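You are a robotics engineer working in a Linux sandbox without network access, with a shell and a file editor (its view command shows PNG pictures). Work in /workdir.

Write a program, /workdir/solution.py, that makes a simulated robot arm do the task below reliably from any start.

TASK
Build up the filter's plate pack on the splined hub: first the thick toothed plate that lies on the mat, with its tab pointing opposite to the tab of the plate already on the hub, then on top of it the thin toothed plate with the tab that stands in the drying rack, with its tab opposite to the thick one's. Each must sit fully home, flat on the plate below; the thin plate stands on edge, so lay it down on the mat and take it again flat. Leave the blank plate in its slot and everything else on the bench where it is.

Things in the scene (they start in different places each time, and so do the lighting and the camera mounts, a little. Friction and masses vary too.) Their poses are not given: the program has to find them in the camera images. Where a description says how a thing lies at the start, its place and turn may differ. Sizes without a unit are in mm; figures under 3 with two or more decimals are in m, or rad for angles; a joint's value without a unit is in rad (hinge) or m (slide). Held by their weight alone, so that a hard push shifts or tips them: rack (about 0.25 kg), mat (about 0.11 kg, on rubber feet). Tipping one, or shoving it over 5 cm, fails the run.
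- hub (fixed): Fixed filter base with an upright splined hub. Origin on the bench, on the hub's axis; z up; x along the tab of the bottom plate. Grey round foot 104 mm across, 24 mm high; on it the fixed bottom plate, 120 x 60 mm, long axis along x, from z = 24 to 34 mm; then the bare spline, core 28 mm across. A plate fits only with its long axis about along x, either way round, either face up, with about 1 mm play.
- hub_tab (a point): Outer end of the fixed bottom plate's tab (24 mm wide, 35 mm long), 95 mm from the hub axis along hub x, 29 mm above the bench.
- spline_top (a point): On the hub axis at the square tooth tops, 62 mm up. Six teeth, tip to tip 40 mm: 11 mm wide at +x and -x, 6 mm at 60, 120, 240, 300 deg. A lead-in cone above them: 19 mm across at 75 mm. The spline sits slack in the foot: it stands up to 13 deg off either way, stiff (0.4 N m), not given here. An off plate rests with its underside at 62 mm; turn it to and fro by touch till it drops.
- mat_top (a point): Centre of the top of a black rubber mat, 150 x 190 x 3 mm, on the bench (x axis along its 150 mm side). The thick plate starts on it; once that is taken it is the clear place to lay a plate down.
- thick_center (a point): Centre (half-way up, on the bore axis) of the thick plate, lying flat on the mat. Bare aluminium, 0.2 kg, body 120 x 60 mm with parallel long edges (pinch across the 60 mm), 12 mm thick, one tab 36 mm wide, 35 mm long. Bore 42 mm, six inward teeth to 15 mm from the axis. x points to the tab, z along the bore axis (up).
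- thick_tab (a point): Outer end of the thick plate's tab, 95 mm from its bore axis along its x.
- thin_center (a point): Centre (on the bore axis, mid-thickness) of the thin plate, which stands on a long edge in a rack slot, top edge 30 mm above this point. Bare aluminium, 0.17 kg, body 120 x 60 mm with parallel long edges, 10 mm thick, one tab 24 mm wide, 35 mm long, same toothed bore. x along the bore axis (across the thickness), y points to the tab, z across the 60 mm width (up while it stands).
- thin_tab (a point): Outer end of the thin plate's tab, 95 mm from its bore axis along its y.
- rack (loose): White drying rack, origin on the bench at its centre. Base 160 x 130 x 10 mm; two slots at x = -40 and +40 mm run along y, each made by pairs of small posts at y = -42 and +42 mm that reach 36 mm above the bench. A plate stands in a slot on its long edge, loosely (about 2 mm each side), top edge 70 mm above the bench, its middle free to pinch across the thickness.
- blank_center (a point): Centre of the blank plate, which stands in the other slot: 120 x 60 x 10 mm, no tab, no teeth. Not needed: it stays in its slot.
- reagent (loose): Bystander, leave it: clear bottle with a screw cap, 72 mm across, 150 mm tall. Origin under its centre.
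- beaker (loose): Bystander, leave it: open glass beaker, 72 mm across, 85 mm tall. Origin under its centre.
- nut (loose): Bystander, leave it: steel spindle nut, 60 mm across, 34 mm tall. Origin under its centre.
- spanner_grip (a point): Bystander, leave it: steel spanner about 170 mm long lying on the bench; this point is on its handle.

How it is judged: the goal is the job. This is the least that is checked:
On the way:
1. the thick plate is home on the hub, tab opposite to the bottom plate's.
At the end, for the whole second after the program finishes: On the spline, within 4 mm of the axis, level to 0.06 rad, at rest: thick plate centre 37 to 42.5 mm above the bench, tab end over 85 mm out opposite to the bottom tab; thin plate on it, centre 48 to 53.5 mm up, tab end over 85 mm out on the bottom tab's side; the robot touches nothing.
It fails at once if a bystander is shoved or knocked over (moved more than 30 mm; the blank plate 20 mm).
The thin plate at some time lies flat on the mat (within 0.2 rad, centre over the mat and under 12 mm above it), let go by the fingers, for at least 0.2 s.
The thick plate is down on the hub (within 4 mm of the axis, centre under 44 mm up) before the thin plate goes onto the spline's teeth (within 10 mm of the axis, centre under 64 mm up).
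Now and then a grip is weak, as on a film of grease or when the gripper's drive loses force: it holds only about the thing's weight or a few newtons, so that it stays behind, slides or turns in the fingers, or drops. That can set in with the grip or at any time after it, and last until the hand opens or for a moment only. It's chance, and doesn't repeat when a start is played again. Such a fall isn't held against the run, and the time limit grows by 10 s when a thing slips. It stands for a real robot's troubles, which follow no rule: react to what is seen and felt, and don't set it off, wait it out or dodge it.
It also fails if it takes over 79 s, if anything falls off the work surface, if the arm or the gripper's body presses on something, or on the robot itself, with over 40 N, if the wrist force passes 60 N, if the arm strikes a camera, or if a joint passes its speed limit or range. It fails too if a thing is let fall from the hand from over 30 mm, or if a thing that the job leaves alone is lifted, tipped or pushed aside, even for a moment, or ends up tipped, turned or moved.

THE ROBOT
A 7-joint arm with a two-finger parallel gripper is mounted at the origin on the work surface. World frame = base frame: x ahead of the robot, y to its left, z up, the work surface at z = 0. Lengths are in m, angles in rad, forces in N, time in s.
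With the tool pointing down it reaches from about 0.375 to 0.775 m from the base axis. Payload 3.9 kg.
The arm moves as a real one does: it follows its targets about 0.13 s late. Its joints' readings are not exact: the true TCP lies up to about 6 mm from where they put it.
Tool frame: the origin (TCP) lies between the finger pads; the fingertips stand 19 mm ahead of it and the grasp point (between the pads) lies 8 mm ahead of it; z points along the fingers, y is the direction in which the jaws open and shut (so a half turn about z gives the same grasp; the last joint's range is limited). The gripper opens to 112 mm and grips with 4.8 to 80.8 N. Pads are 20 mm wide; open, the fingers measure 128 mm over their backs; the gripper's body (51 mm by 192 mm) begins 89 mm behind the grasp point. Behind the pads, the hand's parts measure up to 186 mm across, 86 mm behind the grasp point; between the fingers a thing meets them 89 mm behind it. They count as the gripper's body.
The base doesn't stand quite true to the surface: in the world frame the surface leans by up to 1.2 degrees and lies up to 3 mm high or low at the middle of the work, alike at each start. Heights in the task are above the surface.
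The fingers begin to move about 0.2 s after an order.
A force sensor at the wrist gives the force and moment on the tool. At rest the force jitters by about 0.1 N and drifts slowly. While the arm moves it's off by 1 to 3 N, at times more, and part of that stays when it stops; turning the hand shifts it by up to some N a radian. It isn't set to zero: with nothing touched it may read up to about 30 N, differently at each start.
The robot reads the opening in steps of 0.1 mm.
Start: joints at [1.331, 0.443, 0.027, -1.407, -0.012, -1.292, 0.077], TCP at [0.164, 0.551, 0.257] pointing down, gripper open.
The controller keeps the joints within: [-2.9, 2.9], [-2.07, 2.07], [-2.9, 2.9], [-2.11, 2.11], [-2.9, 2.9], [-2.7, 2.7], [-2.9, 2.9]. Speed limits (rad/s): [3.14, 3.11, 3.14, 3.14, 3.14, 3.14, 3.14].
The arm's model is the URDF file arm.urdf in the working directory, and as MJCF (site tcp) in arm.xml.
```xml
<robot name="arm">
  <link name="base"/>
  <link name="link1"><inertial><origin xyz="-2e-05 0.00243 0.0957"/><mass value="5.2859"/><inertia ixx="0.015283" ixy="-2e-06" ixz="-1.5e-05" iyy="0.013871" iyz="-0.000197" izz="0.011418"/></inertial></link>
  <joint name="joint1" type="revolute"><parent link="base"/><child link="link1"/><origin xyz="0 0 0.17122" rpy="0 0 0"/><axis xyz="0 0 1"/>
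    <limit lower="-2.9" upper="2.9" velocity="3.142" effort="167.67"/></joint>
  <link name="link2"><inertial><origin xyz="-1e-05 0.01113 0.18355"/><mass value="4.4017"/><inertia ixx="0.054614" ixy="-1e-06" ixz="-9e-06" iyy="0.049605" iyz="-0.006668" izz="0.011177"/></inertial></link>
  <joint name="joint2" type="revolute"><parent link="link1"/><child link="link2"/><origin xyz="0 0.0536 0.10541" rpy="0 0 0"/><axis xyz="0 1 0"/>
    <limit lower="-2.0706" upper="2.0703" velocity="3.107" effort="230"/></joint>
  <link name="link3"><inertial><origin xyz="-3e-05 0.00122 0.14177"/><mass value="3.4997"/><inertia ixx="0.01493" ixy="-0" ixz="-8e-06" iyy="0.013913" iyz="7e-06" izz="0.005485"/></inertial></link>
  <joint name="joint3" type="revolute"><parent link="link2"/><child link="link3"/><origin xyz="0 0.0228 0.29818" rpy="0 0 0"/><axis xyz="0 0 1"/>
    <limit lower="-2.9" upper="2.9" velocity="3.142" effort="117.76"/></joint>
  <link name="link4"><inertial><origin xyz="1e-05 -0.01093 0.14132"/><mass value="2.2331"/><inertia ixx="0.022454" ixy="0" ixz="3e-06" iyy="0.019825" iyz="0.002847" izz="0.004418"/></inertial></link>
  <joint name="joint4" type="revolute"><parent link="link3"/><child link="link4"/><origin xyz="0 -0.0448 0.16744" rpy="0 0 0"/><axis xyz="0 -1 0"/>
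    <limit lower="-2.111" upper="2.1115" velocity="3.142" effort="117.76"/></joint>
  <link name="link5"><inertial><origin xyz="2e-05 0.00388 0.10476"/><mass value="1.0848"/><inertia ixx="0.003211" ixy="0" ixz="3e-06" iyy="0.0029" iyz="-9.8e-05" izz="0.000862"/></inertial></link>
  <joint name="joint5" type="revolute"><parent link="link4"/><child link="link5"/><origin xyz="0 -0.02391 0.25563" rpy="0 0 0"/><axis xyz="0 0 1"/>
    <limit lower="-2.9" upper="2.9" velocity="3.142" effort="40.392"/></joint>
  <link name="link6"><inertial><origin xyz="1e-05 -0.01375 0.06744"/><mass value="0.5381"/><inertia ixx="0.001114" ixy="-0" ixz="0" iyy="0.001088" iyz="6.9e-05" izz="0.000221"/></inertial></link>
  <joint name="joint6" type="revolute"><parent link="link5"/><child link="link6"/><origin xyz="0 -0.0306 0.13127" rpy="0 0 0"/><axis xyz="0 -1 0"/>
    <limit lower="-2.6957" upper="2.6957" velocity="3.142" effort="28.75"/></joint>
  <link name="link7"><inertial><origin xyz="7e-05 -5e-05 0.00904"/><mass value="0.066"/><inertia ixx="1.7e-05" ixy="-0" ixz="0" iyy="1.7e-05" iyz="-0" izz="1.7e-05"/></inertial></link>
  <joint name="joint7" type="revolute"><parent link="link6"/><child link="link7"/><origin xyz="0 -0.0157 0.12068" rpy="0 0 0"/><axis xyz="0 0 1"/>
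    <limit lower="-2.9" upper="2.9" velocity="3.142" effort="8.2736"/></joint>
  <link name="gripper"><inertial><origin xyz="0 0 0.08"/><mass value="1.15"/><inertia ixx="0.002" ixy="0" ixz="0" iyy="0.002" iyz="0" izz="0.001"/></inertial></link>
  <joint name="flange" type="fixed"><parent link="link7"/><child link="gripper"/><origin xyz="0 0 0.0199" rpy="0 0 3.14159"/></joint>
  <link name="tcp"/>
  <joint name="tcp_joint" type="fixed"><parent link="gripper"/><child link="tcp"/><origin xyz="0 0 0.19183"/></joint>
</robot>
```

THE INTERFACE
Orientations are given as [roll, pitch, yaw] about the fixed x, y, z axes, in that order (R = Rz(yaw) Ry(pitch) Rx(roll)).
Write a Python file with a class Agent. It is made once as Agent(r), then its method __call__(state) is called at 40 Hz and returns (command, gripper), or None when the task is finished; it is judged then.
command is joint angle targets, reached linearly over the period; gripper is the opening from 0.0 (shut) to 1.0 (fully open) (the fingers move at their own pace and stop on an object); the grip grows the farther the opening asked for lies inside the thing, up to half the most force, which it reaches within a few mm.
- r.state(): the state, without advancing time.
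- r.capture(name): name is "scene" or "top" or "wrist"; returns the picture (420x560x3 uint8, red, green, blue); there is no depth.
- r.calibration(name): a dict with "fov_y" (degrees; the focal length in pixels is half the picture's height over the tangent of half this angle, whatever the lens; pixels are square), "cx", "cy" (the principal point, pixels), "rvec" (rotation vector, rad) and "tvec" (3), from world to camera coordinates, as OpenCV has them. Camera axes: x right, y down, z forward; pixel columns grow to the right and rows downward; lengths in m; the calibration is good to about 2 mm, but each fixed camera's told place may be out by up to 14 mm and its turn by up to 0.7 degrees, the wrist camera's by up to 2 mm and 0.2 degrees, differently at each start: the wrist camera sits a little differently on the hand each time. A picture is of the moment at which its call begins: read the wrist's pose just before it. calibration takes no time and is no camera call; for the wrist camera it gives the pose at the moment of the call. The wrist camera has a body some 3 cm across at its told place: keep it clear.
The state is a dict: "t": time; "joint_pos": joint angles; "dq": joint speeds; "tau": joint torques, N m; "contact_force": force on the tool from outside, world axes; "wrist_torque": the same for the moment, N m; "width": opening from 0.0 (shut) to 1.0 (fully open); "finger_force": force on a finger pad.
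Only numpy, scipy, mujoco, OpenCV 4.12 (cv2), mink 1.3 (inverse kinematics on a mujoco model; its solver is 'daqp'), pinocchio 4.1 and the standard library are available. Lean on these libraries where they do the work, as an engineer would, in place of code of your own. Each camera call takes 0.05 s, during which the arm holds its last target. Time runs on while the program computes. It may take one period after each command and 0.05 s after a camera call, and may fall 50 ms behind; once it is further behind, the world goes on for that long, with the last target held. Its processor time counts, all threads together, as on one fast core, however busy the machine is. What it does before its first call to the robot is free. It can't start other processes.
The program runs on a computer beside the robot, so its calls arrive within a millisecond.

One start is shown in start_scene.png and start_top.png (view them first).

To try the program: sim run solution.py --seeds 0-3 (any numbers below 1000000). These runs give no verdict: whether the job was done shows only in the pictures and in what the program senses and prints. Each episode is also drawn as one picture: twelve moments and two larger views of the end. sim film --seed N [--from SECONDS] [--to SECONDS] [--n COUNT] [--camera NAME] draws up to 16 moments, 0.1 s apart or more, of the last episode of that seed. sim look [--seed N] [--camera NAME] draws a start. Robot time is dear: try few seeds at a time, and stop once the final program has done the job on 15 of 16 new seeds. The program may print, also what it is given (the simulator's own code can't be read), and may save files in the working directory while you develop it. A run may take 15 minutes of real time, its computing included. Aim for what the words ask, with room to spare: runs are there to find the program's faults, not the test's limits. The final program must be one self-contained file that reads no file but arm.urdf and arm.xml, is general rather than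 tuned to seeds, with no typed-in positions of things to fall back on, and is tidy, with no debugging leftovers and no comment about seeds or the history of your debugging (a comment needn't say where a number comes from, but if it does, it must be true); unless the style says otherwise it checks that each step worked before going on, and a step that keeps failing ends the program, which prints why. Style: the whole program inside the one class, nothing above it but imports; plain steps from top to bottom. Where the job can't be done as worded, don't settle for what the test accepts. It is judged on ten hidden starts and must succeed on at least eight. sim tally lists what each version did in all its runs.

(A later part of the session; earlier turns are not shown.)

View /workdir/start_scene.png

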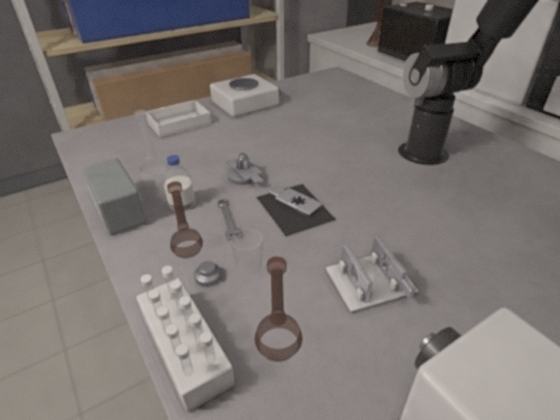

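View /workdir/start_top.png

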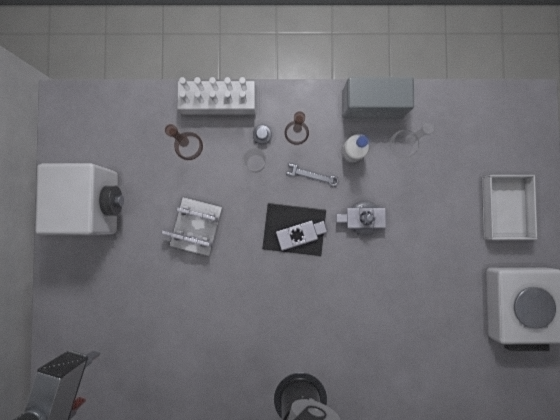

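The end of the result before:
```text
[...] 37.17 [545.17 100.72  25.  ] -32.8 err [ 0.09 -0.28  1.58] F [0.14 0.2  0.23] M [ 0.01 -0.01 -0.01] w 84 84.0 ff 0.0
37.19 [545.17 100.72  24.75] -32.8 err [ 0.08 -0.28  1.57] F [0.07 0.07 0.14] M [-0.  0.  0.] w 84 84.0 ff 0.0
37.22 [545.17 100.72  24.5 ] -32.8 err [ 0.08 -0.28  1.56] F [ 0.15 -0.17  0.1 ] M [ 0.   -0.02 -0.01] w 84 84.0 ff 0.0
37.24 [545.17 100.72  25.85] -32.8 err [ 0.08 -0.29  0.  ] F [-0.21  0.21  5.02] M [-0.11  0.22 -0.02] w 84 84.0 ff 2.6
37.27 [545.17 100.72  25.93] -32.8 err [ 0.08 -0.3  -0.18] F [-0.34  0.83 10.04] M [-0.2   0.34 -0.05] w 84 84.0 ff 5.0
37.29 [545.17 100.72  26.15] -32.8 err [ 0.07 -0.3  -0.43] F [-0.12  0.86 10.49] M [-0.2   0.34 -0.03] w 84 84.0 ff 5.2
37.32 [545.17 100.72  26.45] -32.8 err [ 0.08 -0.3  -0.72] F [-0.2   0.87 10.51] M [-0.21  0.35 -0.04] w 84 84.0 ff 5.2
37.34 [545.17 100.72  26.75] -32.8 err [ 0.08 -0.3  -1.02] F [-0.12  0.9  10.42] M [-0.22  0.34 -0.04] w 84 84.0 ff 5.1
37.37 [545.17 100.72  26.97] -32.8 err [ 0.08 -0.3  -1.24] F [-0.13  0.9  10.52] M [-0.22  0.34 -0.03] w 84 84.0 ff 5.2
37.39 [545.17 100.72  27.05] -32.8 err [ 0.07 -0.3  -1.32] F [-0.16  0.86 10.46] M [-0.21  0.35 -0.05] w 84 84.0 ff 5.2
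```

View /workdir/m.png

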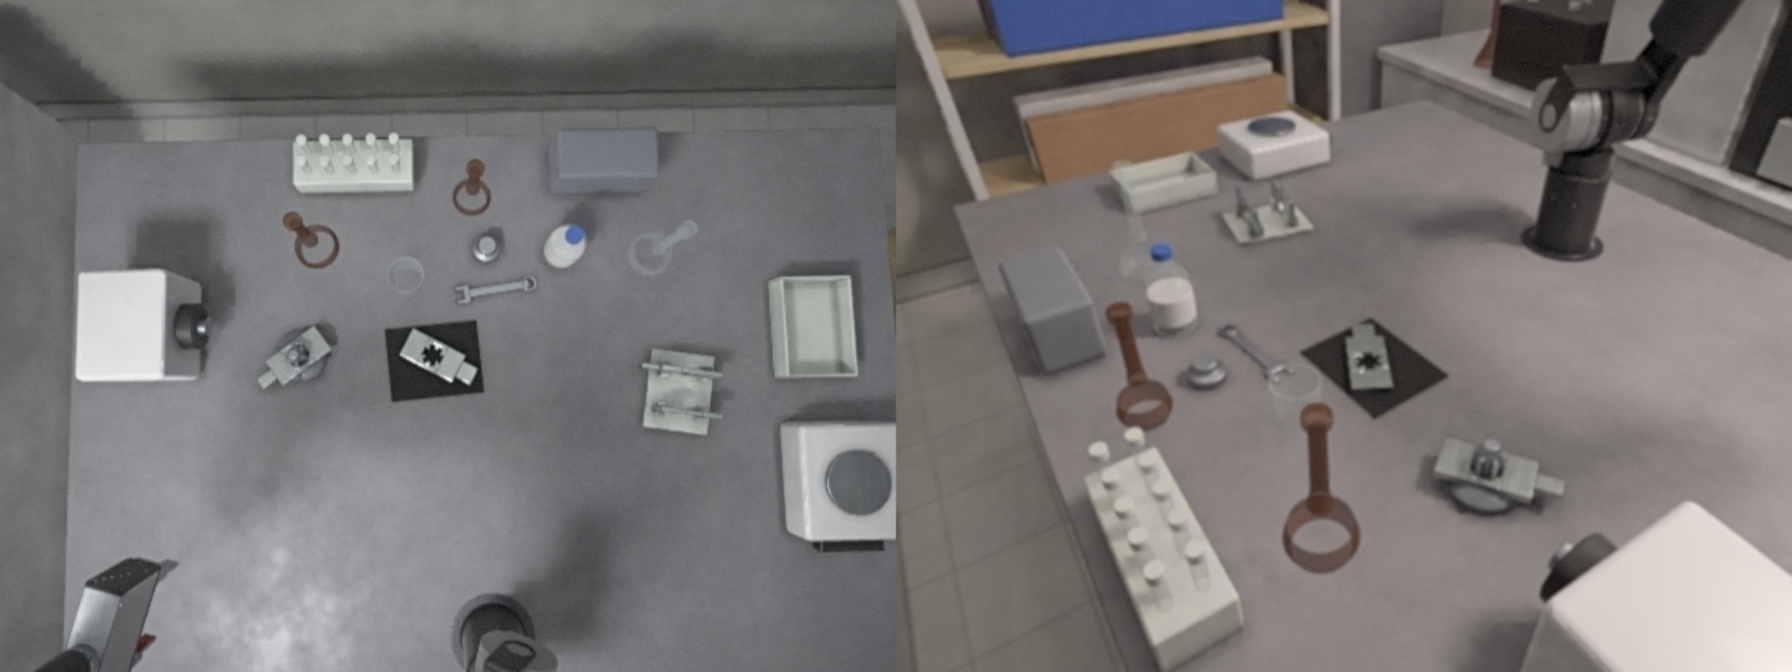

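View /workdir/pics/part_0_1.png

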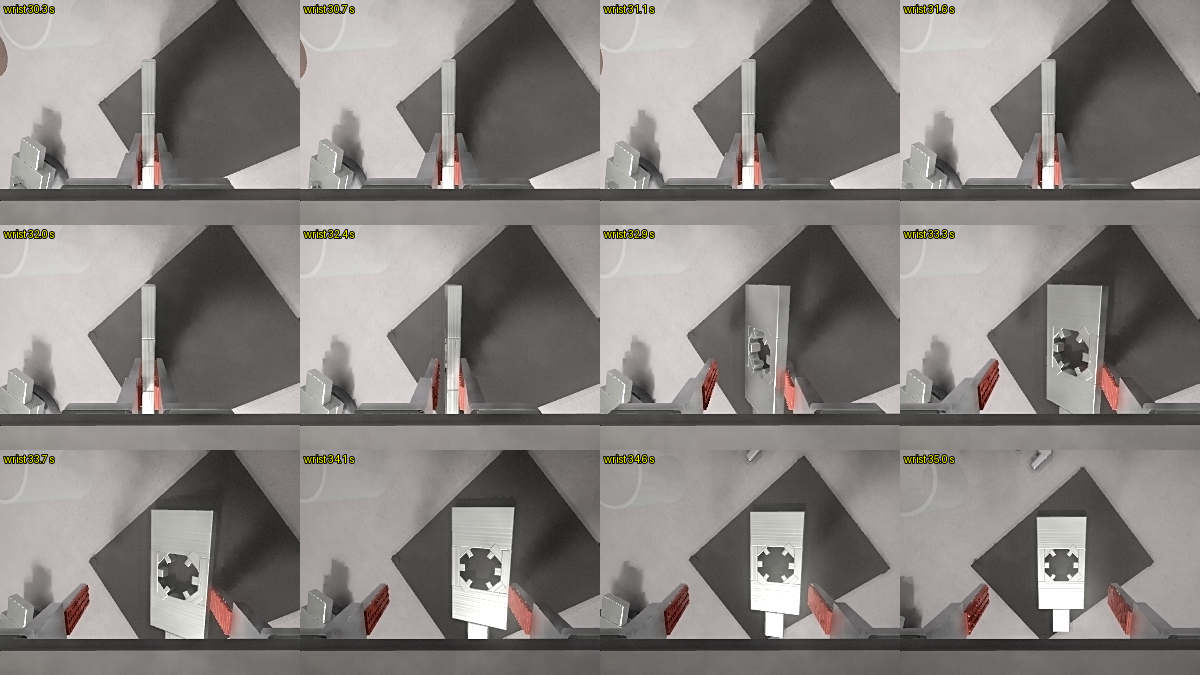

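```bash
cd /workdir; cat > ed.py <<'E'
s=open('solution.py').read()
a=s.index('    # ------------------------------------------------------------------ the job')
b=s.index('    def hand(self):')
new='''    # ------------------------------------------------------------------ the job

    def job(self):
        self.arm.update(self.state["joint_pos"])
        self.target = self.hand()
        rough = self.survey()
        yield from self.measure_hub()
        thick, _ = yield from self.find(self.thick, rough)
        self.mat[:3] += thick[:3] - rough[:3]
        yield from self.fit_on_hub(self.thick, thick)
        thin = yield from self.find_in_rack()
        thin = yield from self.bring_to_mat(thin)
        yield from self.fit_on_hub(self.thin, thin)
        self.say("the pack is built")

    def survey(self):
        """Rough places of mat, rack and hub from the top camera. Returns the thick plate's."""
        view = self.picture("top")
        turns = np.radians(np.arange(0, 360, 5))
        found = []
        for name, edges, height, yaws in (("mat", self.mat_edges, 0.003, turns[:36]),
                                          ("rack", self.rack_edges, 0.010, turns[:36]),
                                          ("hub", self.hub_edges, self.TEETH, turns)):
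            pose, score = self.search(view, edges, [0.53, 0, height], [0.24, 0.54], 0.003, yaws, found)
            if score < 0.2:
                raise RuntimeError(f"the top camera does not show the {name}")
            found.append(pose)
        self.mat, self.rack, self.hub = found
        return self.search(view, self.thick["edges"], self.mat[:3] + [0, 0, 0.012], 0.08, 0.003, turns)[0]

    def measure_hub(self):
        """Two looks a quarter turn apart give the hub's pose and the camera's shift on the hand."""
        last = self.hand_yaw(self.hub, self.hub[5])
        first = last - np.sign(last - self.bearing(self.hub)) * np.pi / 2
        poses, turns = [], []
        for yaw in (first, last):
            yield from self.move([*self.hub[:2], 0.125, 0, 0, yaw])
            view = yield from self.look()
            pose, _ = self.search(view, self.hub_edges, self.hub, 0.045, 0.002, self.fan(self.hub[5], 10, 2))
            pose, match = self.refine(view, self.hub_edges, pose)
            if match < 0.4:
                raise RuntimeError("the wrist camera does not show the hub")
            poses.append(pose)
            turns.append(self.frame(self.hand())[:2, :2])
        self.measure_spline(view, pose)
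        self.camera_shift[:2] = np.linalg.solve(turns[0] - turns[1], poses[1][:2] - poses[0][:2])
        self.hub = np.mean(poses, axis=0) * [1, 1, 1, 0, 0, 1]
        self.hub[:2] = pose[:2] + turns[1] @ self.camera_shift[:2]
        self.bench = self.hub[2] - self.TEETH
        self.say(f"hub found; the spline stands {np.degrees(self.spline_turn):+.0f} deg off")

    def measure_spline(self, view, hub):
        pose, _ = self.search(view, self.spline_edges, hub, 0.0015, 0.0005, self.fan(hub[5], 14, 1))
        self.spline_turn = pose[5] - hub[5]

    def fit_on_hub(self, plate, pose):
        """Take a flat plate and put it on the hub, until the camera shows it home."""
        for _ in range(self.TRIES):
            try:
                in_hand = yield from self.pick_flat(plate, pose)
                pose = yield from self.insert(plate, in_hand)
            except InterruptedError as trouble:
                pose = yield from self.recover(trouble)
            yield from self.let_go()
            pose, _ = yield from self.find(plate, pose)
            if self.is_home(plate, pose):
                self.say(f"the {plate['name']} plate is home")
                return
        raise RuntimeError(f"the {plate['name']} plate would not go home")

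    def bring_to_mat(self, pose):
        """Work on the thin plate until the camera shows it flat on the mat. Returns its pose there."""
        standing = True
        for _ in range(self.TRIES):
            try:
                if standing:
                    pose = yield from self.lay_down(pose)
                else:
                    yield from self.pick_flat(self.thin, pose)
                    pose = yield from self.put_on_mat()
                    yield from self.let_go()
            except InterruptedError as trouble:
                pose = yield from self.recover(trouble)
                yield from self.let_go()
            pose, standing = yield from self.find(self.thin, pose, may_stand=True)
            off = self.relative(self.mat, pose)
            if not standing and np.all(np.abs(off[:5]) < [0.068, 0.088, 0.015, 0.1, 0.1]):
                self.say("the thin plate lies flat on the mat")
                return pose
        raise RuntimeError("the thin plate would not lie down on the mat")

    def is_home(self, plate, pose):
        off = self.relative(self.hub, pose)
        rise = off[2] + self.TEETH - plate["thickness"] - plate["seat"]
        return (np.hypot(*off[:2]) < 0.004 and abs(rise) < 0.004 and np.hypot(*off[3:5]) < 0.08
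                and abs(self.wrap(off[5] - plate["turn"])) < 0.3)

    # ------------------------------------------------------------------ finding plates

    def find(self, plate, place, may_stand=False):
        """Look for a plate near `place`, from higher up if need be. Returns (pose, stands on edge)."""
        for height, reach in ((0.125, 0.06), (0.24, 0.16), (0.125, 0.06), (0.125, 0.06)):
            view = yield from self.look_down(place, height, self.hand_yaw(place, place[5] + np.pi))
            match, pose, standing = 0.0, place, False
            for guess in self.guesses(view, plate, place, reach, may_stand):
                if guess[0] > match and self.is_possible(plate, *guess[1:]):
                    match, pose, standing = guess
                if match > 0.7:
                    break
            if match > 0.55 and height < 0.2:
                if self.is_home(plate, pose):
                    self.measure_spline(view, self.hub)
                return pose, standing
            if match > 0.4:
                place = pose
        raise RuntimeError(f"the {plate['name']} plate is lost")

    def guesses(self, view, plate, place, reach, may_stand):
        """Fits (match, pose, stands on edge) for each way a plate can lie, the likeliest first."""
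        edges, turns = plate["edges"], self.fan(place[5], 180, 4)
        floor = self.bench + 0.003
        if np.hypot(*(place[:2] - self.hub[:2])) < reach + 0.02:
            for underside in np.linspace(plate["seat"], self.TEETH, 3):
                centre = [*self.hub[:2], self.bench + underside + plate["thickness"]]
                pose, _ = self.search(view, edges, centre, 0.008, 0.002, self.fan(place[5], 30, 2))
                yield *self.refine(view, edges, pose)[::-1], False
        pose, _ = self.search(view, edges, [*place[:2], floor + plate["thickness"]], reach, 0.0025, turns,
                              [(self.hub, 0.05)])
        yield *self.refine(view, edges, pose)[::-1], False
        if may_stand:
            if np.hypot(*(place[:2] - self.rack[:2])) < reach + 0.06:
                score, pose = self.in_slot(view, self.slot)
                if score > 0.15:
                    yield *self.refine(view, self.standing_edges, pose, self.HELD)[::-1], True
            pose, _ = self.search(view, self.standing_edges, [*place[:2], floor + 0.06], reach, 0.0015,
                                  self.fan(place[5], 180, 3), [(self.rack, 0.07), (self.hub, 0.05)])
            yield *self.refine(view, self.standing_edges, pose, self.HELD)[::-1], True
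        for height in (0.03, 0.055):
            for roll, pitch in ((0, 0), (0.35, 0), (-0.35, 0), (0, 0.35), (0, -0.35)):
                plane = self.frame([*place[:2], floor + height, roll, pitch, place[5]])
                pose, _ = self.search(dict(view, matrix=view["matrix"] @ plane), edges, [0, 0, 0], reach,
                                      0.003, self.fan(0, 180, 6))
                pose = self.pose(plane @ self.frame(pose))
                yield *self.refine(view, edges, pose, self.LOOSE, (12, 9, 6, 4, 2))[::-1], False

    def is_possible(self, plate, pose, standing):
        """False for a fit below the bench, far above it, or to a plate lower down in the pack."""
        on_hub = np.hypot(*(pose[:2] - self.hub[:2])) < 0.03
        lowest = plate["seat"] + plate["thickness"] - 0.005 if on_hub else -0.005
        return lowest < pose[2] - self.bench < 0.11 and np.hypot(*pose[3:5]) < 0.9

    def find_in_rack(self):
        """Look across the slots and return the pose of the plate that shows a tab."""
        twist = self.wrap(2 * (self.rack[5] - self.bearing(self.rack))) / 2
        view = yield from self.look_down(self.rack, 0.17, self.bearing(self.rack) + twist, back=0.045)
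        rack, _ = self.search(view, self.rack_edges, [*self.rack[:2], self.bench + 0.010], 0.045, 0.002,
                              self.fan(self.rack[5], 8, 2))
        rack, match = self.refine(view, self.rack_edges[self.rack_edges[:, 2] == 0], rack)
        if match < 0.4:
            raise RuntimeError("the wrist camera does not show the rack")
        self.rack = rack * [1, 1, 1, 0, 0, 1]
        options = [(*self.in_slot(view, slot), slot) for slot in (-0.04, 0.04)]
        score, pose, self.slot = max(options, key=lambda option: option[0])
        if score < 0.12:
            raise RuntimeError("no plate in the rack shows a tab")
        return pose

    def in_slot(self, view, slot):
        """How well the plate in a slot shows a tab, and its pose."""
        top, tab = (self.standing_edges[part] for part in (self.standing_edges[:, 2] == 0,
                                                           self.standing_edges[:, 2] < 0))
        centre = self.frame(self.rack) @ [slot, 0, 0.06, 1]
        body, _ = self.search(view, top, centre, 0.025, 0.001, self.fan(self.rack[5] + np.pi / 2, 3, 1))
        pose, score = self.search(view, tab, body, 0.002, 0.001, [body[5], body[5] - np.pi])
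        return score, np.r_[body[:5], pose[5]]

    # ------------------------------------------------------------------ handling plates

    def pick_flat(self, plate, pose):
        """Pinch a lying plate at its centre of mass and lift it a little. Returns its pose in the hand."""
        level = np.hypot(*pose[3:5]) < 0.09
        pose = pose * [1, 1, 1, not level, not level, 1]
        yaw = self.hand_yaw(pose, pose[5] + np.pi)

        def tips_at(rise):
            grasp = [plate["balance"], 0, self.TIP - plate["thickness"] + rise, 0, 0, yaw - pose[5]]
            hand = self.pose(self.frame(pose) @ self.frame(grasp))
            return np.r_[hand[:5], yaw + self.wrap(hand[5] - yaw)]

        self.opening = self.CLEAR
        yield from self.move(tips_at(0.06))
        yield from self.move(tips_at(0.006), guard=15)
        yield from self.settle()
        on_floor = level and pose[2] - plate["thickness"] < self.bench + 0.015
        if (yield from self.touch(0.012 if on_floor else 0.004)):
            yield from self.move(self.target + [0, 0, 0.0026, 0, 0, 0])
        yield from self.grip(0.060)
        grasp = self.target
        expected = self.relative(self.hand(), pose)
        try:
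            yield from self.move(grasp + [0, 0, 0.02, 0, 0, 0], guard=25)
            return (yield from self.check_in_hand(plate, expected))
        except InterruptedError:
            if self.held_width:
                yield from self.press_down(grasp[2] + 0.002)
            raise

    def check_in_hand(self, plate, expected):
        """The held plate's pose in the hand, unless it has slipped too far to go on with."""
        view = yield from self.look()
        hand = self.hand()
        pose, match = self.refine(view, plate["edges"], self.pose(self.frame(hand) @ self.frame(expected)))
        in_hand = self.relative(hand, pose)
        if match < 0.5 or np.hypot(*in_hand[3:5]) > 0.1 or in_hand[2] < 0.003 - self.TIP:
            raise InterruptedError(f"the {plate['name']} plate has moved in the fingers")
        return in_hand

    def insert(self, plate, in_hand):
        """Carry the held plate to the hub and feel it down to its seat. Returns where it should be."""
        def hand_height(underside):
            return self.bench + underside + plate["thickness"] - in_hand[2]

        def over_hub(underside):
            bore = self.frame([0, 0, 0, 0, 0, yaw]) @ [*in_hand[:3], 1]
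            return [*(self.hub[:2] - bore[:2]), hand_height(underside), 0, 0, yaw]

        def feel(speed, to_yaw):
            """One period: sink unless pushed up, give way to side forces, turn about the bore."""
            force = self.state["contact_force"] - zero
            turn = np.clip(to_yaw - self.target[5], -0.35 * self.DT, 0.35 * self.DT)
            bore = self.frame(self.target)[:2, :2] @ in_hand[:2]
            give = 0.0004 * self.DT * (force[:2] - np.clip(force[:2], -3, 3)) + turn * bore[::-1] * [1, -1]
            sink = speed * self.DT * np.clip(1 - force[2] / 10, -1, 1)
            return self.command(self.target + [*give, -sink, 0, 0, turn])

        def push():
            return self.state["contact_force"][2] - zero[2]

        square = self.hand_yaw(self.hub, self.hub[5] + plate["turn"] - in_hand[5], either_way=False)
        yaw = square + self.spline_turn
        yield from self.move([*self.target[:2], max(hand_height(self.CARRY), self.target[2]), *self.target[3:]])
        yield from self.move(over_hub(self.CARRY))
        in_hand = yield from self.check_in_hand(plate, in_hand)
        yield from self.move(over_hub(self.TEETH + 0.008), guard=15)
        yield from self.settle()
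        zero = self.state["contact_force"]

        # Past the tooth tops: while the plate rests on them, turn it to and fro.
        sweeps = [yaw + 0.09, yaw - 0.09, square + 0.26, square - 0.26, square + 0.26]
        deadline = self.state["t"] + 10
        while self.target[2] > hand_height(self.TEETH - 0.008) and sweeps and self.state["t"] < deadline:
            yield feel(0.01, sweeps[0] if push() > 4 else self.target[5])
            if abs(self.target[5] - sweeps[0]) < 1e-6:
                sweeps.pop(0)

        if self.target[2] <= hand_height(self.TEETH - 0.008):
            # Square the tab, taking the slack spline along; going past and back leaves no strain.
            off = self.target[5] - square
            for to_yaw in (square - np.sign(off) * min(abs(off), 0.06), square):
                while abs(self.target[5] - to_yaw) > 1e-6:
                    yield feel(0.01 * (self.target[2] > hand_height(plate["seat"] + 0.007)), to_yaw)
            seat = hand_height(plate["seat"])
            deadline = self.state["t"] + 4
            while self.target[2] > seat - 0.005 and self.state["t"] < deadline:
                if self.target[2] < seat + 0.003 and push() > 8:
                    break
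                yield feel(0.018 if self.target[2] > seat + 0.005 else 0.008, square)
        return np.r_[self.hub[:5], self.target[5] + in_hand[5]]

    def lay_down(self, pose):
        """Take the standing thin plate, lean it on the mat and let it sink along the lower finger."""
        self.opening = 0.04
        yield from self.move([*pose[:2], pose[2] + 0.055, 0, 0, self.hand_yaw(pose, pose[5] + np.pi)])
        view = yield from self.look()
        pose, match = self.refine(view, self.standing_edges, pose, self.HELD, (4, 3, 2))
        if match < 0.35:
            raise InterruptedError("the standing plate is not where it was seen")
        yaw = self.hand_yaw(pose, pose[5] + np.pi)
        tab_turn = pose[5] - yaw
        grasp = (self.frame(pose) @ [self.thin["balance"], 0, 0, 1])[:2]
        yield from self.move([*grasp, pose[2] + self.TIP - self.EDGE_BITE, 0, 0, yaw], guard=8)
        yield from self.settle()
        yield from self.grip(0.010)
        hang = 0.060 - self.EDGE_BITE + self.TIP
        yield from self.move([*grasp, self.rack[2] - 0.01 + self.CARRY + hang, 0, 0, yaw], guard=15)

        lean, yaw, roll = self.choose_lean()
        away, tab = (np.array([np.cos(a), np.sin(a)]) for a in (lean, yaw + tab_turn))
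        landing = self.landing() - 0.01 * tab
        spot = landing + (hang * np.sin(self.LAY_TILT) - 0.035) * away + self.thin["balance"] * tab
        yield from self.move([*spot, self.target[2], 0, 0, yaw])
        height = self.mat[2] + hang * np.cos(self.LAY_TILT) + 0.005 * np.sin(self.LAY_TILT)
        yield from self.move([*spot, height + 0.022, roll, 0, yaw], guard=12)
        yield from self.settle()
        if (yield from self.touch(0.028, speed=0.016)):
            yield from self.move(self.target + [0, 0, 0.002, 0, 0, 0])
        self.held_width = None
        zero = self.state["contact_force"][2]
        for self.opening in np.r_[np.linspace(0.008, self.OPENING, 48), [self.OPENING] * 12]:
            rubbing = self.state["contact_force"][2] - zero > 5
            yield self.command(self.target + [0, 0, 0.001 * rubbing, 0, 0, 0])
        yield from self.move(self.target + [*(0.012 * away), 0.003, 0, 0, 0])
        yield from self.move(self.target + [0, 0, 0.03, 0, 0, 0])
        return np.array([*landing, self.mat[2] + 0.01, 0, 0, yaw + tab_turn])

    def landing(self):
        """The middle of the mat, or as near to it as the hand reaches pointing straight down."""
        return self.mat[:2] * max(1, 0.445 / np.hypot(*self.mat[:2]))

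    def choose_lean(self):
        """Lean as nearly toward the robot as its elbow allows: the bystanders are on the far side."""
        radius, swing, least = np.hypot(*self.landing()), 0.13, 0.46
        angle = np.arccos(np.clip((least**2 - radius**2 - swing**2) / (2 * radius * swing), -1, 1))
        options = []
        for lean in self.bearing(self.mat) + np.array([angle, -angle]):
            body = self.landing() + 0.11 * np.array([np.cos(lean), np.sin(lean)])
            room = min(np.hypot(*(body - thing[:2])) for thing in (self.hub, self.rack))
            for side in (-1, 1):
                yaw = self.hand_yaw(self.mat, lean + side * np.pi / 2, either_way=False)
                cost = abs(yaw - self.target[5]) + 1.5 * abs(yaw - self.bearing(self.mat)) - 40 * min(room, 0.2)
                options.append((cost, lean, yaw, side * self.LAY_TILT))
        return min(options)[1:]

    def put_on_mat(self):
        """Set the plate held across its width down on the mat. Returns about where it lies."""
        height = max(self.bench + self.CARRY + self.TIP, self.target[2])
        yield from self.move([*self.target[:2], height, *self.target[3:]])
        yield from self.move([*self.landing(), height, 0, 0, self.hand_yaw(self.mat, self.target[5])])
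        yield from self.press_down(self.mat[2] + self.TIP + 0.004)
        return self.target - [0, 0, 0, 0, 0, np.pi]

    def recover(self, trouble):
        """After a slip, set down what is still held. Returns where to look for the plate."""
        self.say(f"{trouble}; taking it again")
        if self.held_width:
            try:
                return (yield from self.put_on_mat())
            except InterruptedError as trouble:
                self.say(trouble)
        return self.hand() - [0, 0, 0, 0, 0, np.pi]

    def grip(self, width):
        """Close the fingers and check that they stop at the plate's width."""
        self.opening = 0.0
        yield from self.wait(0.35)
        for _ in range(20):
            before = self.gap()
            yield from self.wait(0.075)
            if abs(self.gap() - before) < 0.0003:
                break
        if abs(self.gap() - width) > 0.003:
            raise InterruptedError("the fingers did not close on the plate")
        self.held_width = width

    def let_go(self):
        self.held_width = None
        self.opening = self.CLEAR if self.gap() > 0.03 else 0.04
        yield from self.wait(0.5)
        yield from self.move([*self.target[:2], max(self.bench + 0.125, self.target[2]), *self.target[3:]])

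    def gap(self):
        return self.state["width"] * self.OPENING

    # ------------------------------------------------------------------ moving

    def command(self, pose):
        """One period's command that puts the hand at `pose`; a plate lost from the hand interrupts."""
        if self.held_width and self.gap() < self.held_width - 0.004:
            self.held_width = None
            raise InterruptedError("the plate has slipped out of the fingers")
        self.target = np.array(pose, float)
        tool = self.frame(self.target) @ np.diag([1.0, -1, -1, 1])
        self.tcp_task.set_target(mink.SE3.from_matrix(tool))
        for _ in range(2):
            speeds = mink.solve_ik(self.arm, [self.tcp_task, self.elbow_task], self.DT / 2, "daqp", 1e-7,
                                   limits=self.limits)
            self.arm.integrate_inplace(speeds, self.DT / 2)
        return self.arm.q, self.opening / self.OPENING

    def wait(self, seconds):
        for _ in range(round(seconds / self.DT)):
            yield self.command(self.target)

    def settle(self):
        yield from self.wait(0.2)
        for _ in range(12):
            if np.abs(self.state["dq"]).max() > 0.015:
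                yield self.command(self.target)

    def move(self, goal, guard=np.inf):
        """Move smoothly about the base, bowing in from the bystanders; a force over `guard` interrupts."""
        a, b = (np.array([np.hypot(*p[:2]), self.bearing(p), *p[2:]]) for p in (self.target, goal))
        length = np.linalg.norm((b - a)[:3] * [1, a[0], 1]) * (1.5 if self.held_width else 1)
        turn = max(abs(b[5] - a[5] - b[1] + a[1]), 2.5 * np.abs(b - a)[3:5].max())
        seconds = max(0.15, length / 0.4, np.sqrt(length / 0.25), turn / 1.4, np.sqrt(turn / 2.5))
        bow = max(0, (a[0] + b[0]) / 2 - 0.5) * np.clip(4 * abs(b[1] - a[1]) - 0.4, 0, 1)
        zero = self.state["contact_force"]
        count = int(np.ceil(seconds / self.DT))
        for share in (1 - np.cos(np.pi * np.arange(1, count + 1) / count)) / 2:
            now = a + (b - a) * share
            radius = now[0] - bow * 4 * share * (1 - share)
            yield self.command([radius * np.cos(now[1]), radius * np.sin(now[1]), *now[2:]])
            if np.linalg.norm(self.state["contact_force"] - zero) > guard:
                yield self.command([*self.hand()[:3], *self.target[3:]])
                raise InterruptedError("the hand met something on its way")

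    def touch(self, depth, speed=0.01):
        """Creep down until something is felt, and stop there. False if nothing is."""
        zero = self.state["contact_force"][2]
        for _ in range(round(depth / speed / self.DT)):
            yield self.command(self.target - [0, 0, speed * self.DT, 0, 0, 0])
            if self.state["contact_force"][2] - zero > 2.5:
                yield self.command([*self.target[:2], self.hand()[2], *self.target[3:]])
                return True
        return False

    def press_down(self, height):
        """Lower the held plate with a gentle push, which lays it flat if it hangs askew."""
        yield from self.settle()
        zero = self.state["contact_force"][2]
        for _ in range(round(((self.target[2] - height) / 0.025 + 1.5) / self.DT)):
            if self.target[2] > height:
                ease = np.clip(1 - (self.state["contact_force"][2] - zero) / 15, -1, 1)
                yield self.command(self.target - [0, 0, 0.025 * self.DT * ease, 0, 0, 0])
        self.held_width = None

'''
s=s[:a]+new+s[b:]
def rep(x,y):
    global s
    assert s.count(x)==1,x
    s=s.replace(x,y)
rep('''    def look(self):
        yield from self.wait(0.25)
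''','''    def look_down(self, place, height, yaw, back=0.015):
        """A wrist picture of `place`, with the TCP `back` behind it to clear the view of the fingers."""
        spot = place[:2] - back * np.array([np.cos(yaw), np.sin(yaw)])
        yield from self.move([*spot, self.bench + height, 0, 0, yaw])
        return (yield from self.look())

    def look(self):
        yield from self.settle()
''')
rep('''    EDGE_BITE = 0.021           # fingertips below the top edge of a standing plate
''','''    EDGE_BITE = 0.023           # fingertips below the top edge of a standing plate
    # How freely a fit may change a pose's height, roll and pitch.
    HELD, LEVEL, LOOSE = (1e-5, 1e-3, 1e-3), (1.0, 0.005, 0.005), (1.0, 1.0, 1.0)
''')
rep('''    TIP = 0.019 ''','''    CLEAR = 0.084               # opening that clears a flat plate
    TIP = 0.019 ''')
rep('''period.

    A pose''','''period.

    InterruptedError marks a step that went wrong and is tried again; RuntimeError ends the job.

    A pose''')
rep('orientation_cost=0.3','orientation_cost=0.08')
rep('[mink.ConfigurationLimit(model)]','''[mink.ConfigurationLimit(model, min_distance_from_limits=0.015),
                       mink.VelocityLimit(model, {f"joint{k}": 2.6 for k in range(1, 8)})]''')
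rep('0.003, yaws, found)','0.003, yaws,\n                                      [(thing, 0.12) for thing in found])')
rep('half = np.rint(np.array(reach) / cell).astype(int)','half = np.rint(np.ones(2) * reach / cell).astype(int)')
rep('for thing in avoid:','for thing, radius in avoid:')
rep('int(0.12 / cell)','int(radius / cell)')
rep('pose, tilt=0.01):','pose, freedom=LEVEL, reaches=(6, 4, 2, 2)):')
rep('''        """Fit all six numbers of a pose to the picture's edges. Returns it and the share matched.

        `tilt` is how freely roll and pitch may leave their first values.
        """''','''        """Fit a pose to the edges within `reaches` pixels. Returns it and the share matched."""''')
rep('for reach in (6, 4, 2, 2):','for reach in reaches:')
rep('(pose - first)[3:5] / tilt','(pose - first)[2:5] / freedom')
rep('0.6 * len(edges)','0.45 * len(edges)')
rep('half = self.state["width"] * self.OPENING / 2','half = self.gap() / 2')
rep('''np.vstack([box(60, 5), path([(68, -5), (95, -5), (95, 5), (68, 5)], -18, 1.5)])''',
'''np.vstack([box(60, 5), *(path([(x, -4), (x, 4)], step=0.7) for x in (-60, 60)),
                                         path([(70, -5), (95, -5), (95, 5), (70, 5)], -18, 1.5)])''')
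rep('''    @staticmethod
    def project(''','''    def relative(self, base, pose):
        return self.pose(np.linalg.inv(self.frame(base)) @ self.frame(pose))

    @staticmethod
    def fan(yaw, degrees, step):
        return yaw + np.radians(np.arange(-degrees, degrees + 1, step))

    @staticmethod
    def project(''')
open('solution.py','w').write(s)
E
python ed.py; bash go.sh 18,4,8
```

```text
seed 18: ran (46.93 s, 1.21 s of it while the program computed)
  peaks (forces smoothed over 0.04 s; joint_speed as a share of its limit): {'wrist_N': 14.17, 'joint_speed': 0.69}
  printed:
    DIR d/r_12672280
          search v0 226 [ 461. -123.    3.    0.    0.  170.] 0.56
          search v0 278 [ 512. -369.   10.    0.    0.  175.] 0.4
          search v0 214 [467. 315.  62.   0.   0.  55.] 0.42
          search v0 222 [ 461. -132.   15.    0.    0.   75.] 0.47
          search v1 214 [455. 315.  62.   0.   0.  57.] 0.45
          refine v1 214 [456.8 315.3  66.5   0.1   0.5  56.6] 0.76  hand [ -6.7  -5.3 -59.5   0.1   0.4  91.3]
          search v2 214 [455. 311.  62.   0.   0.  55.] 0.47
          refine v2 214 [456.8 312.1  66.5   0.6  -0.2  56.3] 0.73  hand [ -8.2   6.1 -58.7   0.6  -0.2   1.3]
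          search v2 106 [456.8 312.1  66.5   0.    0.   50.3] 0.38
      3.3 s  hub found; the spline stands -6 deg off
          search v3 222 [ 461.  -137.    19.5    0.     0.    75. ] 0.55
          refine v3 222 [ 460.4 -138.4   22.9    0.     0.7   75.1] 0.97  hand [  20.8    0.6 -106.3    0.     0.7 -179.9]
          refine v4 222 [ 459.9 -138.3   45.9   -0.3    0.2   75. ] 0.94  hand [ 13.1  -0.2  -4.1  -0.3   0.2 179.9]
          refine v5 222 [ 458.5  312.   100.7   -0.2   -0.3 -129.8] 0.74  hand [ 12.2  -0.2  -6.8  -0.3  -0.4 179.8]
          search v6 222 [458.3 313.7  50.5   0.    0.  236.4] 0.45
          refine v6 222 [458.8 314.2  50.5  -0.1  -0.1 236. ] 0.74  hand [ 14.1  -0.  -78.8  -0.1  -0.2 179.6]
          search v6 106 [458.8 313.7  66.5   0.    0.   52.5] 0.27
     17.6 s  the thick plate is home
          search v7 278 [ 514.  -377.    14.5    0.     0.   173. ] 0.41
          refine v7 192 [ 513.4 -377.1   14.9    0.1   -0.3  173.9] 0.88  hand [  47.3   -8.4 -160.4    0.1   -0.3  178.9]
          search v7 108 [ 554.2 -378.4   74.9    0.     0.   263.9] 0.4
          search v7 41 [ 554.2 -380.4   74.9    0.     0.    83.9] 0.5
          search v7 108 [ 473.7 -369.8   74.9    0.     0.   263.9] 0.46
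          search v7 41 [ 474.7 -369.8   74.9    0.     0.    83.9] 0.04
          refine v8 149 [ 552.9 -378.9   74.9    0.     0.    84.1] 0.82  hand [  -0.7   -0.5  -55.1    0.     0.  -179.7]
          search v9 222 [ 469.  -132.2   17.5    0.     0.   148.4] 0.53
          refine v9 222 [ 470.6 -133.5   20.9    0.     0.   148.2] 0.84  hand [  15.2    3.3 -109.2    0.1   -0.1  179.9]
     30.9 s  the thin plate lies flat on the mat
          refine v10 222 [ 470.2 -133.7   43.2   -0.    -0.3  148.1] 0.9  hand [  9.1  -0.2  -6.3  -0.1  -0.3 179.8]
          refine v11 222 [458.9 313.9  99.8   0.1  -0.9  52.6] 0.72  hand [  8.7  -0.4  -8.1   0.   -0.7 179.9]
          search v12 222 [458.3 313.7  60.5   0.    0.   56.5] 0.41
          refine v12 222 [459.3 314.5  61.2   0.1   0.1  56. ] 0.69  hand [ 16.   -0.2 -68.4   0.1   0.1  -0.5]
          search v12 222 [460.3 317.7  68.5   0.    0.   54.5] 0.33
          refine v12 222 [459.3 314.5  61.2   0.1   0.1  56. ] 0.69  hand [ 16.   -0.2 -68.4   0.1   0.1  -0.5]
          search v12 222 [458.3 313.7  76.5   0.    0.   54.5] 0.23
          refine v12 222 [459.3 314.5  61.1   0.1   0.1  56. ] 0.69  hand [ 16.   -0.2 -68.4   0.1   0.1  -0.5]
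          search v12 222 [433.3 263.7  17.5   0.    0.   60.5] 0.17
          refine v12 222 [433.6 263.1  16.4  -0.1  -0.2  59. ] 0.21  hand [ -41.1   -7.2 -113.2   -0.1   -0.3    2.4]
          search v12 222 [ 0. -3.  0.  0.  0.  0.] 0.3
          refine v12 222 [462.1 314.2  42.2  -0.  -11.4  57.5] 0.45  hand [ 17.3  -2.7 -87.4  -0.  -11.4   1. ]
          search v12 222 [  -3.   -6.    0.    0.    0. -180.] 0.24
          refine v12 222 [ 464.1  311.1   51.3  -25.4   -0.7 -124. ] 0.46  hand [ 15.7  -6.2 -78.3 -25.4  -0.7 179.5]
          search v12 222 [ 0. -3.  0.  0.  0.  0.] 0.25
          refine v12 222 [462.1 314.2  42.2  -0.  -11.3  57.5] 0.45  hand [ 17.3  -2.7 -87.4  -0.  -11.4   1. ]
          search v12 222 [ 3. -3.  0.  0.  0.  0.] 0.27
          refine v12 222 [459.3 314.5  61.1   0.6   0.2  56. ] 0.69  hand [ 16.   -0.2 -68.5   0.6   0.2  -0.5]
          search v12 222 [ 6. -3.  0.  0.  0.  0.] 0.29
          refine v12 222 [463.3 316.2  41.7  -6.2 -20.   58.8] 0.51  hand [ 19.6  -2.7 -87.9  -6.2 -20.    2.3]
          search v12 222 [3. 0. 0. 0. 0. 0.] 0.37
          refine v12 222 [459.3 314.5  61.1   0.6   0.2  56. ] 0.69  hand [ 16.   -0.2 -68.5   0.6   0.2  -0.5]
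          search v12 222 [ 0. -3.  0.  0.  0.  0.] 0.35
          refine v12 222 [459.3 314.5  61.1   0.5   0.2  56. ] 0.69  hand [ 16.   -0.2 -68.4   0.6   0.2  -0.5]
          search v12 222 [0. 0. 0. 0. 0. 0.] 0.32
          refine v12 222 [459.3 314.5  61.1   0.6   0.2  56. ] 0.69  hand [ 16.   -0.2 -68.5   0.6   0.2  -0.5]
          search v12 222 [9. 0. 0. 0. 0. 0.] 0.34
          refine v12 222 [459.3 314.5  61.1   0.6   0.2  56. ] 0.69  hand [ 16.   -0.2 -68.5   0.6   0.2  -0.5]
          search v12 222 [6. 0. 0. 0. 0. 0.] 0.3
          refine v12 222 [461.5 315.   49.4  -0.4 -15.6  58.1] 0.53  hand [ 17.5  -1.8 -80.2  -0.4 -15.6   1.6]
          search v12 106 [458.8 313.7  66.5   0.    0.   52.5] 0.32
     44.5 s  the thin plate is home
     44.5 s  the pack is built
seed 4: ran (56.33 s, 1.71 s of it while the program computed)
  peaks (forces smoothed over 0.04 s; joint_speed as a share of its limit): {'wrist_N': 18.37, 'joint_speed': 0.68}
  printed:
    DIR d/r_1307943
          search v0 226 [602.  12.   3.   0.   0. 175.] 0.5
          search v0 278 [512. 384.  10.   0.   0.  15.] 0.41
          search v0 214 [ 518. -219.   62.    0.    0.   55.] 0.47
          search v0 222 [614.  39.  15.   0.   0. 310.] 0.46
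          search v1 214 [ 532. -221.   62.    0.    0.   57.] 0.5
          refine v1 214 [ 531.8 -220.6   63.3   -0.2    0.6   56.6] 0.7  hand [ 13.3   6.1 -62.1  -0.2   0.5  91.4]
          search v2 214 [ 530. -223.   62.    0.    0.   57.] 0.48
          refine v2 214 [ 531.1 -221.7   63.9    0.4   -0.2   56.6] 0.71  hand [  4.9 -12.7 -61.2   0.4  -0.2   1.6]
          search v2 106 [ 531.1 -221.7   63.9    0.     0.    68.6] 0.33
      4.4 s  hub found; the spline stands +12 deg off
          search v3 222 [624.   41.5  16.6   0.    0.  310. ] 0.5
          refine v3 222 [625.5  42.2  17.2  -0.1   0.9 310. ] 0.86  hand [  11.8  -12.  -109.8   -0.2    1.  -179.8]
          refine v4 222 [624.7  42.4  39.1   0.1   0.4 -49.9] 0.88  hand [  13.3   -0.    -7.3    0.2    0.4 -179.9]
          refine v5 222 [ 532.  -221.    99.1    0.2   -0.3 -111.1] 0.82  hand [  12.5    0.1   -9.2    0.1   -0.4 -179.7]
          search v6 222 [ 532.  -221.5   47.6    0.     0.  -123.2] 0.46
          refine v6 222 [ 532.3 -221.1   47.3    0.1   -0.2 -123.3] 0.65  hand [ 13.3  -1.3 -77.9   0.2  -0.1 179.7]
          search v6 222 [ 536.  -215.5   61.6    0.     0.  -123.2] 0.29
          refine v6 222 [ 532.3 -221.1   47.3    0.1   -0.2 -123.3] 0.66  hand [ 13.3  -1.3 -77.9   0.2  -0.1 179.7]
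          search v6 222 [ 536.  -221.5   75.6    0.     0.  -123.2] 0.21
          refine v6 222 [ 535.4 -222.    75.4    0.     0.  -123.5] 0.46  hand [ 14.3  -4.3 -49.8   0.1   0.1 179.5]
          search v6 222 [ 507.  -271.5   16.6    0.     0.  -299.2] 0.2
          refine v6 222 [ 503.1 -278.9    5.3   -0.2    0.3 -300.6] 0.23  hand [ -51.1   -8.3 -120.    -0.3    0.2    2.4]
          search v6 222 [3. 0. 0. 0. 0. 0.] 0.41
          refine v6 222 [ 532.2 -221.    47.6    1.1   -1.6 -123.3] 0.66  hand [ 13.3  -1.2 -77.6   1.2  -1.6 179.7]
          search v6 222 [0. 0. 0. 0. 0. 0.] 0.34
          refine v6 222 [ 532.2 -221.    47.6    1.    -1.7 -123.3] 0.66  hand [ 13.3  -1.2 -77.6   1.2  -1.6 179.7]
          search v6 222 [0. 3. 0. 0. 0. 0.] 0.32
          refine v6 222 [ 532.3 -221.1   47.6   -0.3   -1.7 -123.3] 0.67  hand [ 13.3  -1.3 -77.5  -0.1  -1.6 179.7]
          search v6 222 [-3.  0.  0.  0.  0.  0.] 0.33
          refine v6 222 [ 532.8 -217.3   32.3   -6.7   19.  -125.9] 0.51  hand [ 16.8   0.3 -92.9  -6.6  19.1 177.2]
          search v6 222 [0. 0. 0. 0. 0. 0.] 0.37
          refine v6 222 [ 532.3 -221.1   47.7    0.    -1.7 -123.3] 0.68  hand [ 13.3  -1.3 -77.5   0.2  -1.6 179.7]
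          search v6 222 [-6.  0.  0.  0.  0.  0.] 0.33
          refine v6 222 [ 532.3 -221.1   47.6   -0.4   -1.7 -123.3] 0.67  hand [ 13.3  -1.3 -77.5  -0.3  -1.6 179.7]
          search v6 222 [0. 0. 0. 0. 0. 0.] 0.36
          refine v6 222 [ 531.5 -220.    62.8   20.    -1.4 -123.3] 0.63  hand [ 13.8  -0.  -62.4  20.1  -1.3 179.7]
          search v6 222 [0. 0. 0. 0. 0. 0.] 0.36
          refine v6 222 [ 533.6 -221.2   63.5  -20.1   -0.6 -123.4] 0.69  hand [ 13.9  -2.4 -61.7 -20.   -0.6 179.5]
          search v6 222 [18.  0.  0.  0.  0.  0.] 0.32
          refine v6 222 [ 521.1 -238.2   47.9   -0.7   14.4 -123.3] 0.43  hand [ -7.1  -1.2 -77.3  -0.5  14.5 179.7]
          search v6 222 [-6.  0.  0.  0.  0.  0.] 0.29
          refine v6 222 [ 532.3 -221.1   47.6    0.6   -1.7 -123.3] 0.67  hand [ 13.3  -1.2 -77.6   0.7  -1.6 179.7]
     20.6 s  the fingers did not close on the plate; taking it again
          search v7 222 [ 530.  -221.5   47.6    0.     0.  -121.5] 0.46
          refine v7 222 [ 531.5 -220.7   47.    -0.1    0.1 -121.8] 0.73  hand [  26.    11.9  -80.    -0.     0.  -178.3]
          search v7 106 [ 532.5 -221.5   63.6    0.     0.    61.6] 0.34
     22.7 s  the thick plate is home
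          search v8 278 [516.  388.   11.6   0.    0.   17. ] 0.45
          refine v8 192 [515.5 388.4  10.3   0.2   0.4  16.4] 0.86  hand [  49.5    3.4 -162.1    0.1    0.5    1.4]
          search v8 108 [479.1 369.2  70.3   0.    0.  106.4] 0.46
          search v8 41 [478.1 367.2  70.3   0.    0.  -73.6] 0.07
          search v8 108 [553.9 400.7  70.3   0.    0.  106.4] 0.4
          search v8 41 [554.9 400.7  70.3   0.    0.  106.4] 0.46
          refine v9 149 [553.6 400.5  70.3  -0.   -0.  106.3] 0.56  hand [  1.6   0.2 -55.   -0.   -0.  179.8]
     28.1 s  the plate has slipped out of the fingers; taking it again
          search v10 222 [ 562.4  396.    14.6    0.     0.  -253.7] 0.26
          refine v10 222 [ 563.   396.8   10.1    0.    -0.2 -253.6] 0.38  hand [  30.7    7.8 -120.5    0.4   -0.1 -180. ]
          search v10 108 [550.9 399.7  70.3   0.    0.  106.4] 0.4
          search v10 41 [550.9 400.7  70.3   0.    0.  106.4] 0.41
          refine v10 149 [551.1 399.2  70.3  -0.    0.  106.3] 0.85  hand [ 24.9  -2.5 -60.2   0.3   0.1 179.9]
          refine v11 149 [551.  399.5  70.3  -0.   -0.  106.4] 0.73  hand [   0.1    0.2  -54.1   -0.1   -0.1 -179.9]
     31.7 s  the plate has slipped out of the fingers; taking it again
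          search v12 222 [ 557.2  394.2   14.6    0.     0.  -253.6] 0.26
          refine v12 222 [ 559.8  395.9   11.     0.    -0.2 -253.5] 0.4  hand [  29.6    7.8 -119.2    0.3   -0.1 -180. ]
          search v12 108 [547.9 398.7  70.3   0.    0.  106.4] 0.41
          search v12 41 [548.9 397.7  70.3   0.    0.  106.4] 0.38
          refine v12 149 [548.2 397.8  70.3  -0.    0.  106.3] 0.68  hand [ 24.4  -2.4 -59.8   0.3   0.1 179.9]
          search v12 149 [ 601.2  348.2   64.6    0.     0.  -256.6] 0.21
          refine v12 149 [ 601.2  348.2   64.6    0.     0.  -256.6] 0.0  hand [ 87.   34.3 -65.6   0.3   0.1 177. ]
          search v12 222 [-15.  -6.   0.   0.   0.   0.] 0.28
          refine v12 222 [557.2 395.4  29.9   0.1  -3.1 107. ] 0.45  hand [  29.4    5.3 -100.3    0.4   -3.  -179.5]
          search v12 222 [-15.  -9.   0.   0.   0.   0.] 0.26
          refine v12 222 [560.4 396.4  24.9  17.5   0.5 106.4] 0.4  hand [  29.3    8.6 -105.3   17.8    0.6  180. ]
          search v12 222 [-18.  -6.   0.   0.   0.   0.] 0.26
          refine v12 222 [557.7 393.9  28.4  -4.3 -12.  107.9] 0.41  hand [  30.9    5.4 -101.8   -4.   -11.9 -178.6]
          search v12 222 [-15.  -6.   0.   0.   0.   0.] 0.24
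          refine v12 222 [557.2 395.4  30.1   0.3  -2.8 106.9] 0.44  hand [  29.4    5.3 -100.1    0.5   -2.7 -179.5]
          search v12 222 [-21.  -6.   0.   0.   0.   0.] 0.27
          refine v12 222 [557.8 393.8  28.1  -4.7 -12.6 108. ] 0.43  hand [  31.     5.4 -102.    -4.4  -12.5 -178.5]
          search v12 222 [-24.  51.   0.   0.   0.   0.] 0.21
          refine v12 222 [511.3 371.9  77.6   5.4  15.5 109.8] 0.24  hand [  38.8  -45.1  -52.3    5.7   15.6 -176.6]
          search v12 222 [-24.  -6.   0.   0.   0.   0.] 0.22
          refine v12 222 [557.9 386.1  52.5   9.1   1.6 106.2] 0.41  hand [ 38.4   3.4 -77.6   9.4   1.8 179.8]
          search v12 222 [-18.  -3.   0.   0.   0.   0.] 0.2
          refine v12 222 [557.3 395.3  29.7   0.   -3.5 107. ] 0.45  hand [  29.4    5.3 -100.5    0.3   -3.3 -179.5]
          search v12 222 [-18.  -3.   0.   0.   0.   0.] 0.24
          refine v12 222 [553.1 392.8  63.2 -10.7  16.7 104.1] 0.43  hand [ 30.6   0.8 -66.9 -10.5  16.9 177.8]
          search v12 222 [-18.  -9.   0.   0.   0.   0.] 0.22
          refine v12 222 [555.6 396.4  84.2  29.9   0.5 106.4] 0.42  hand [ 27.8   4.3 -46.   30.2   0.6 180. ]
          refine v13 149 [548.1 398.3  70.3  -0.    0.  106.6] 0.61  hand [  -0.4    0.2  -54.3   -0.1   -0.  -179.7]
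          search v14 222 [613.7   5.2  14.6   0.    0.   91.4] 0.55
          refine v14 222 [613.6   4.2  16.    0.    0.2  91.4] 1.0  hand [  16.4   -0.4 -111.8    0.1    0.2  180. ]
     44.2 s  the thin plate lies flat on the mat
          refine v15 222 [613.1   4.6  37.5  -0.1  -0.5  91.3] 0.91  hand [  8.2  -0.2 -10.3  -0.1  -0.5 179.9]
          refine v16 222 [ 532.3 -220.3   97.3   -0.2   -0.7   61.8] 0.78  hand [   7.5   -0.3  -12.1   -0.1   -0.7 -179.9]
          search v17 222 [ 532.  -221.5   57.6    0.     0.  -303.3] 0.44
          refine v17 222 [ 532.2 -221.6   57.    -0.1   -0.1 -303.4] 0.74  hand [ 13.6   0.4 -68.8  -0.2  -0.1 180. ]
          search v17 106 [ 531.5 -222.    63.6    0.     0.    60.6] 0.44
     55.0 s  the thin plate is home
     55.0 s  the pack is built
seed 8: ran (51.75 s, 0.15 s of it while the program computed)
  peaks (forces smoothed over 0.04 s; joint_speed as a share of its limit): {'wrist_N': 14.07, 'joint_speed': 0.69}
  printed:
    DIR d/r_711700
          search v0 226 [533. -15.   3.   0.   0. 160.] 0.59
          search v0 278 [497. 282.  10.   0.   0.  20.] 0.49
          search v0 214 [ 428. -357.   62.    0.    0.  115.] 0.44
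          search v0 222 [527.   9.  15.   0.   0. 230.] 0.48
          search v1 214 [ 430. -343.   62.    0.    0.  113.] 0.51
          refine v1 214 [ 431.7 -343.1   66.9   -0.1    0.5  113.2] 0.72  hand [  9.2  10.1 -58.4  -0.1   0.5  88.1]
          search v2 214 [ 432. -341.   62.    0.    0.  113.] 0.33
          refine v2 214 [ 433.9 -342.1   68.1    0.1    0.2  113.2] 0.76  hand [-10.6  11.4 -57.    0.1   0.2 178.1]
          search v2 106 [ 434.4 -342.6   68.1    0.     0.   108.2] 0.33
      4.8 s  hub found; the spline stands -5 deg off
          search v3 222 [529.5  21.5  20.5   0.    0.  230. ] 0.53
          refine v3 222 [529.   21.8  20.4   0.1   0.  230.3] 0.89  hand [  27.2    8.6 -110.1    0.    -0.1 -179.4]
      9.6 s  the plate has slipped out of the fingers; taking it again
          search v4 222 [ 526.8   21.4   20.5    0.     0.  -129.7] 0.52
          refine v4 222 [ 526.8   21.9   20.2   -0.     0.2 -129.8] 0.85  hand [  29.1   -1.2 -110.6    0.     0.2  179.9]
          refine v5 222 [ 526.7   22.7   43.3    0.1    0.1 -129.8] 0.64  hand [ 13.4  -0.2  -5.1   0.1   0.1 180. ]
          refine v6 222 [ 434.1 -343.8  101.9    0.2   -0.5  -71.7] 0.67  hand [ 12.7  -0.1  -7.7   0.1  -0.4 180. ]
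          search v7 222 [ 433.2 -343.7   51.5    0.     0.   293.2] 0.39
          refine v7 222 [ 432.8 -343.5   49.5    0.     0.5  293.3] 0.7  hand [ 14.4  -0.1 -81.    0.1   0.5   0. ]
          search v7 106 [ 433.7 -344.2   67.5    0.     0.   109.2] 0.31
     25.1 s  the thick plate is home
          search v8 278 [493.  294.   15.5   0.    0.   20. ] 0.45
          refine v8 192 [493.7 293.8  13.3   0.1   0.4  20.4] 0.87  hand [  45.8   12.9 -162.8    0.1    0.5    0.5]
          search v8 108 [455.2 281.8  73.3   0.    0.  110.4] 0.46
          search v8 41 [455.2 281.8  73.3   0.    0.  110.4] 0.33
          search v8 108 [532.2 306.7  73.3   0.    0.  110.4] 0.44
          search v8 41 [533.2 307.7  73.3   0.    0.  110.4] 0.03
          refine v9 149 [454.9 282.7  73.3   0.   -0.  110.3] 0.7  hand [ -1.4  -0.7 -55.8   0.   -0.1 179.8]
          search v10 222 [545.   -8.8  18.5   0.    0.  138.6] 0.51
          refine v10 222 [543.8  -8.7  19.1  -0.2   0.4 138.5] 0.93  hand [  14.9    2.2 -112.1   -0.1    0.3 -179.9]
     38.5 s  the thin plate lies flat on the mat
          refine v11 222 [543.5  -9.7  40.7  -0.1  -0.1 138.5] 0.98  hand [  9.3  -0.2  -7.5  -0.1  -0.1 180. ]
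          refine v12 222 [ 433.  -342.6  100.6   -0.1   -0.7  109.4] 0.7  hand [   8.7   -0.3   -9.2    0.    -0.8 -179.8]
          search v13 222 [ 433.2 -343.7   61.5    0.     0.  -246.6] 0.36
          refine v13 222 [ 433.2 -344.1   61.8   -0.2   -0.1 -246.9] 0.77  hand [ 14.    0.9 -68.7  -0.2  -0.1 179.9]
          search v13 106 [ 433.7 -344.2   67.5    0.     0.   109.2] 0.37
     50.4 s  the thin plate is home
     50.4 s  the pack is built
seed 4 drawn, picture: /workdir/pics/film_9_4.png
seed 8 drawn, picture: /workdir/pics/film_9_8.png
seed 18 drawn, picture: /workdir/pics/film_9_18.png
3 run
```

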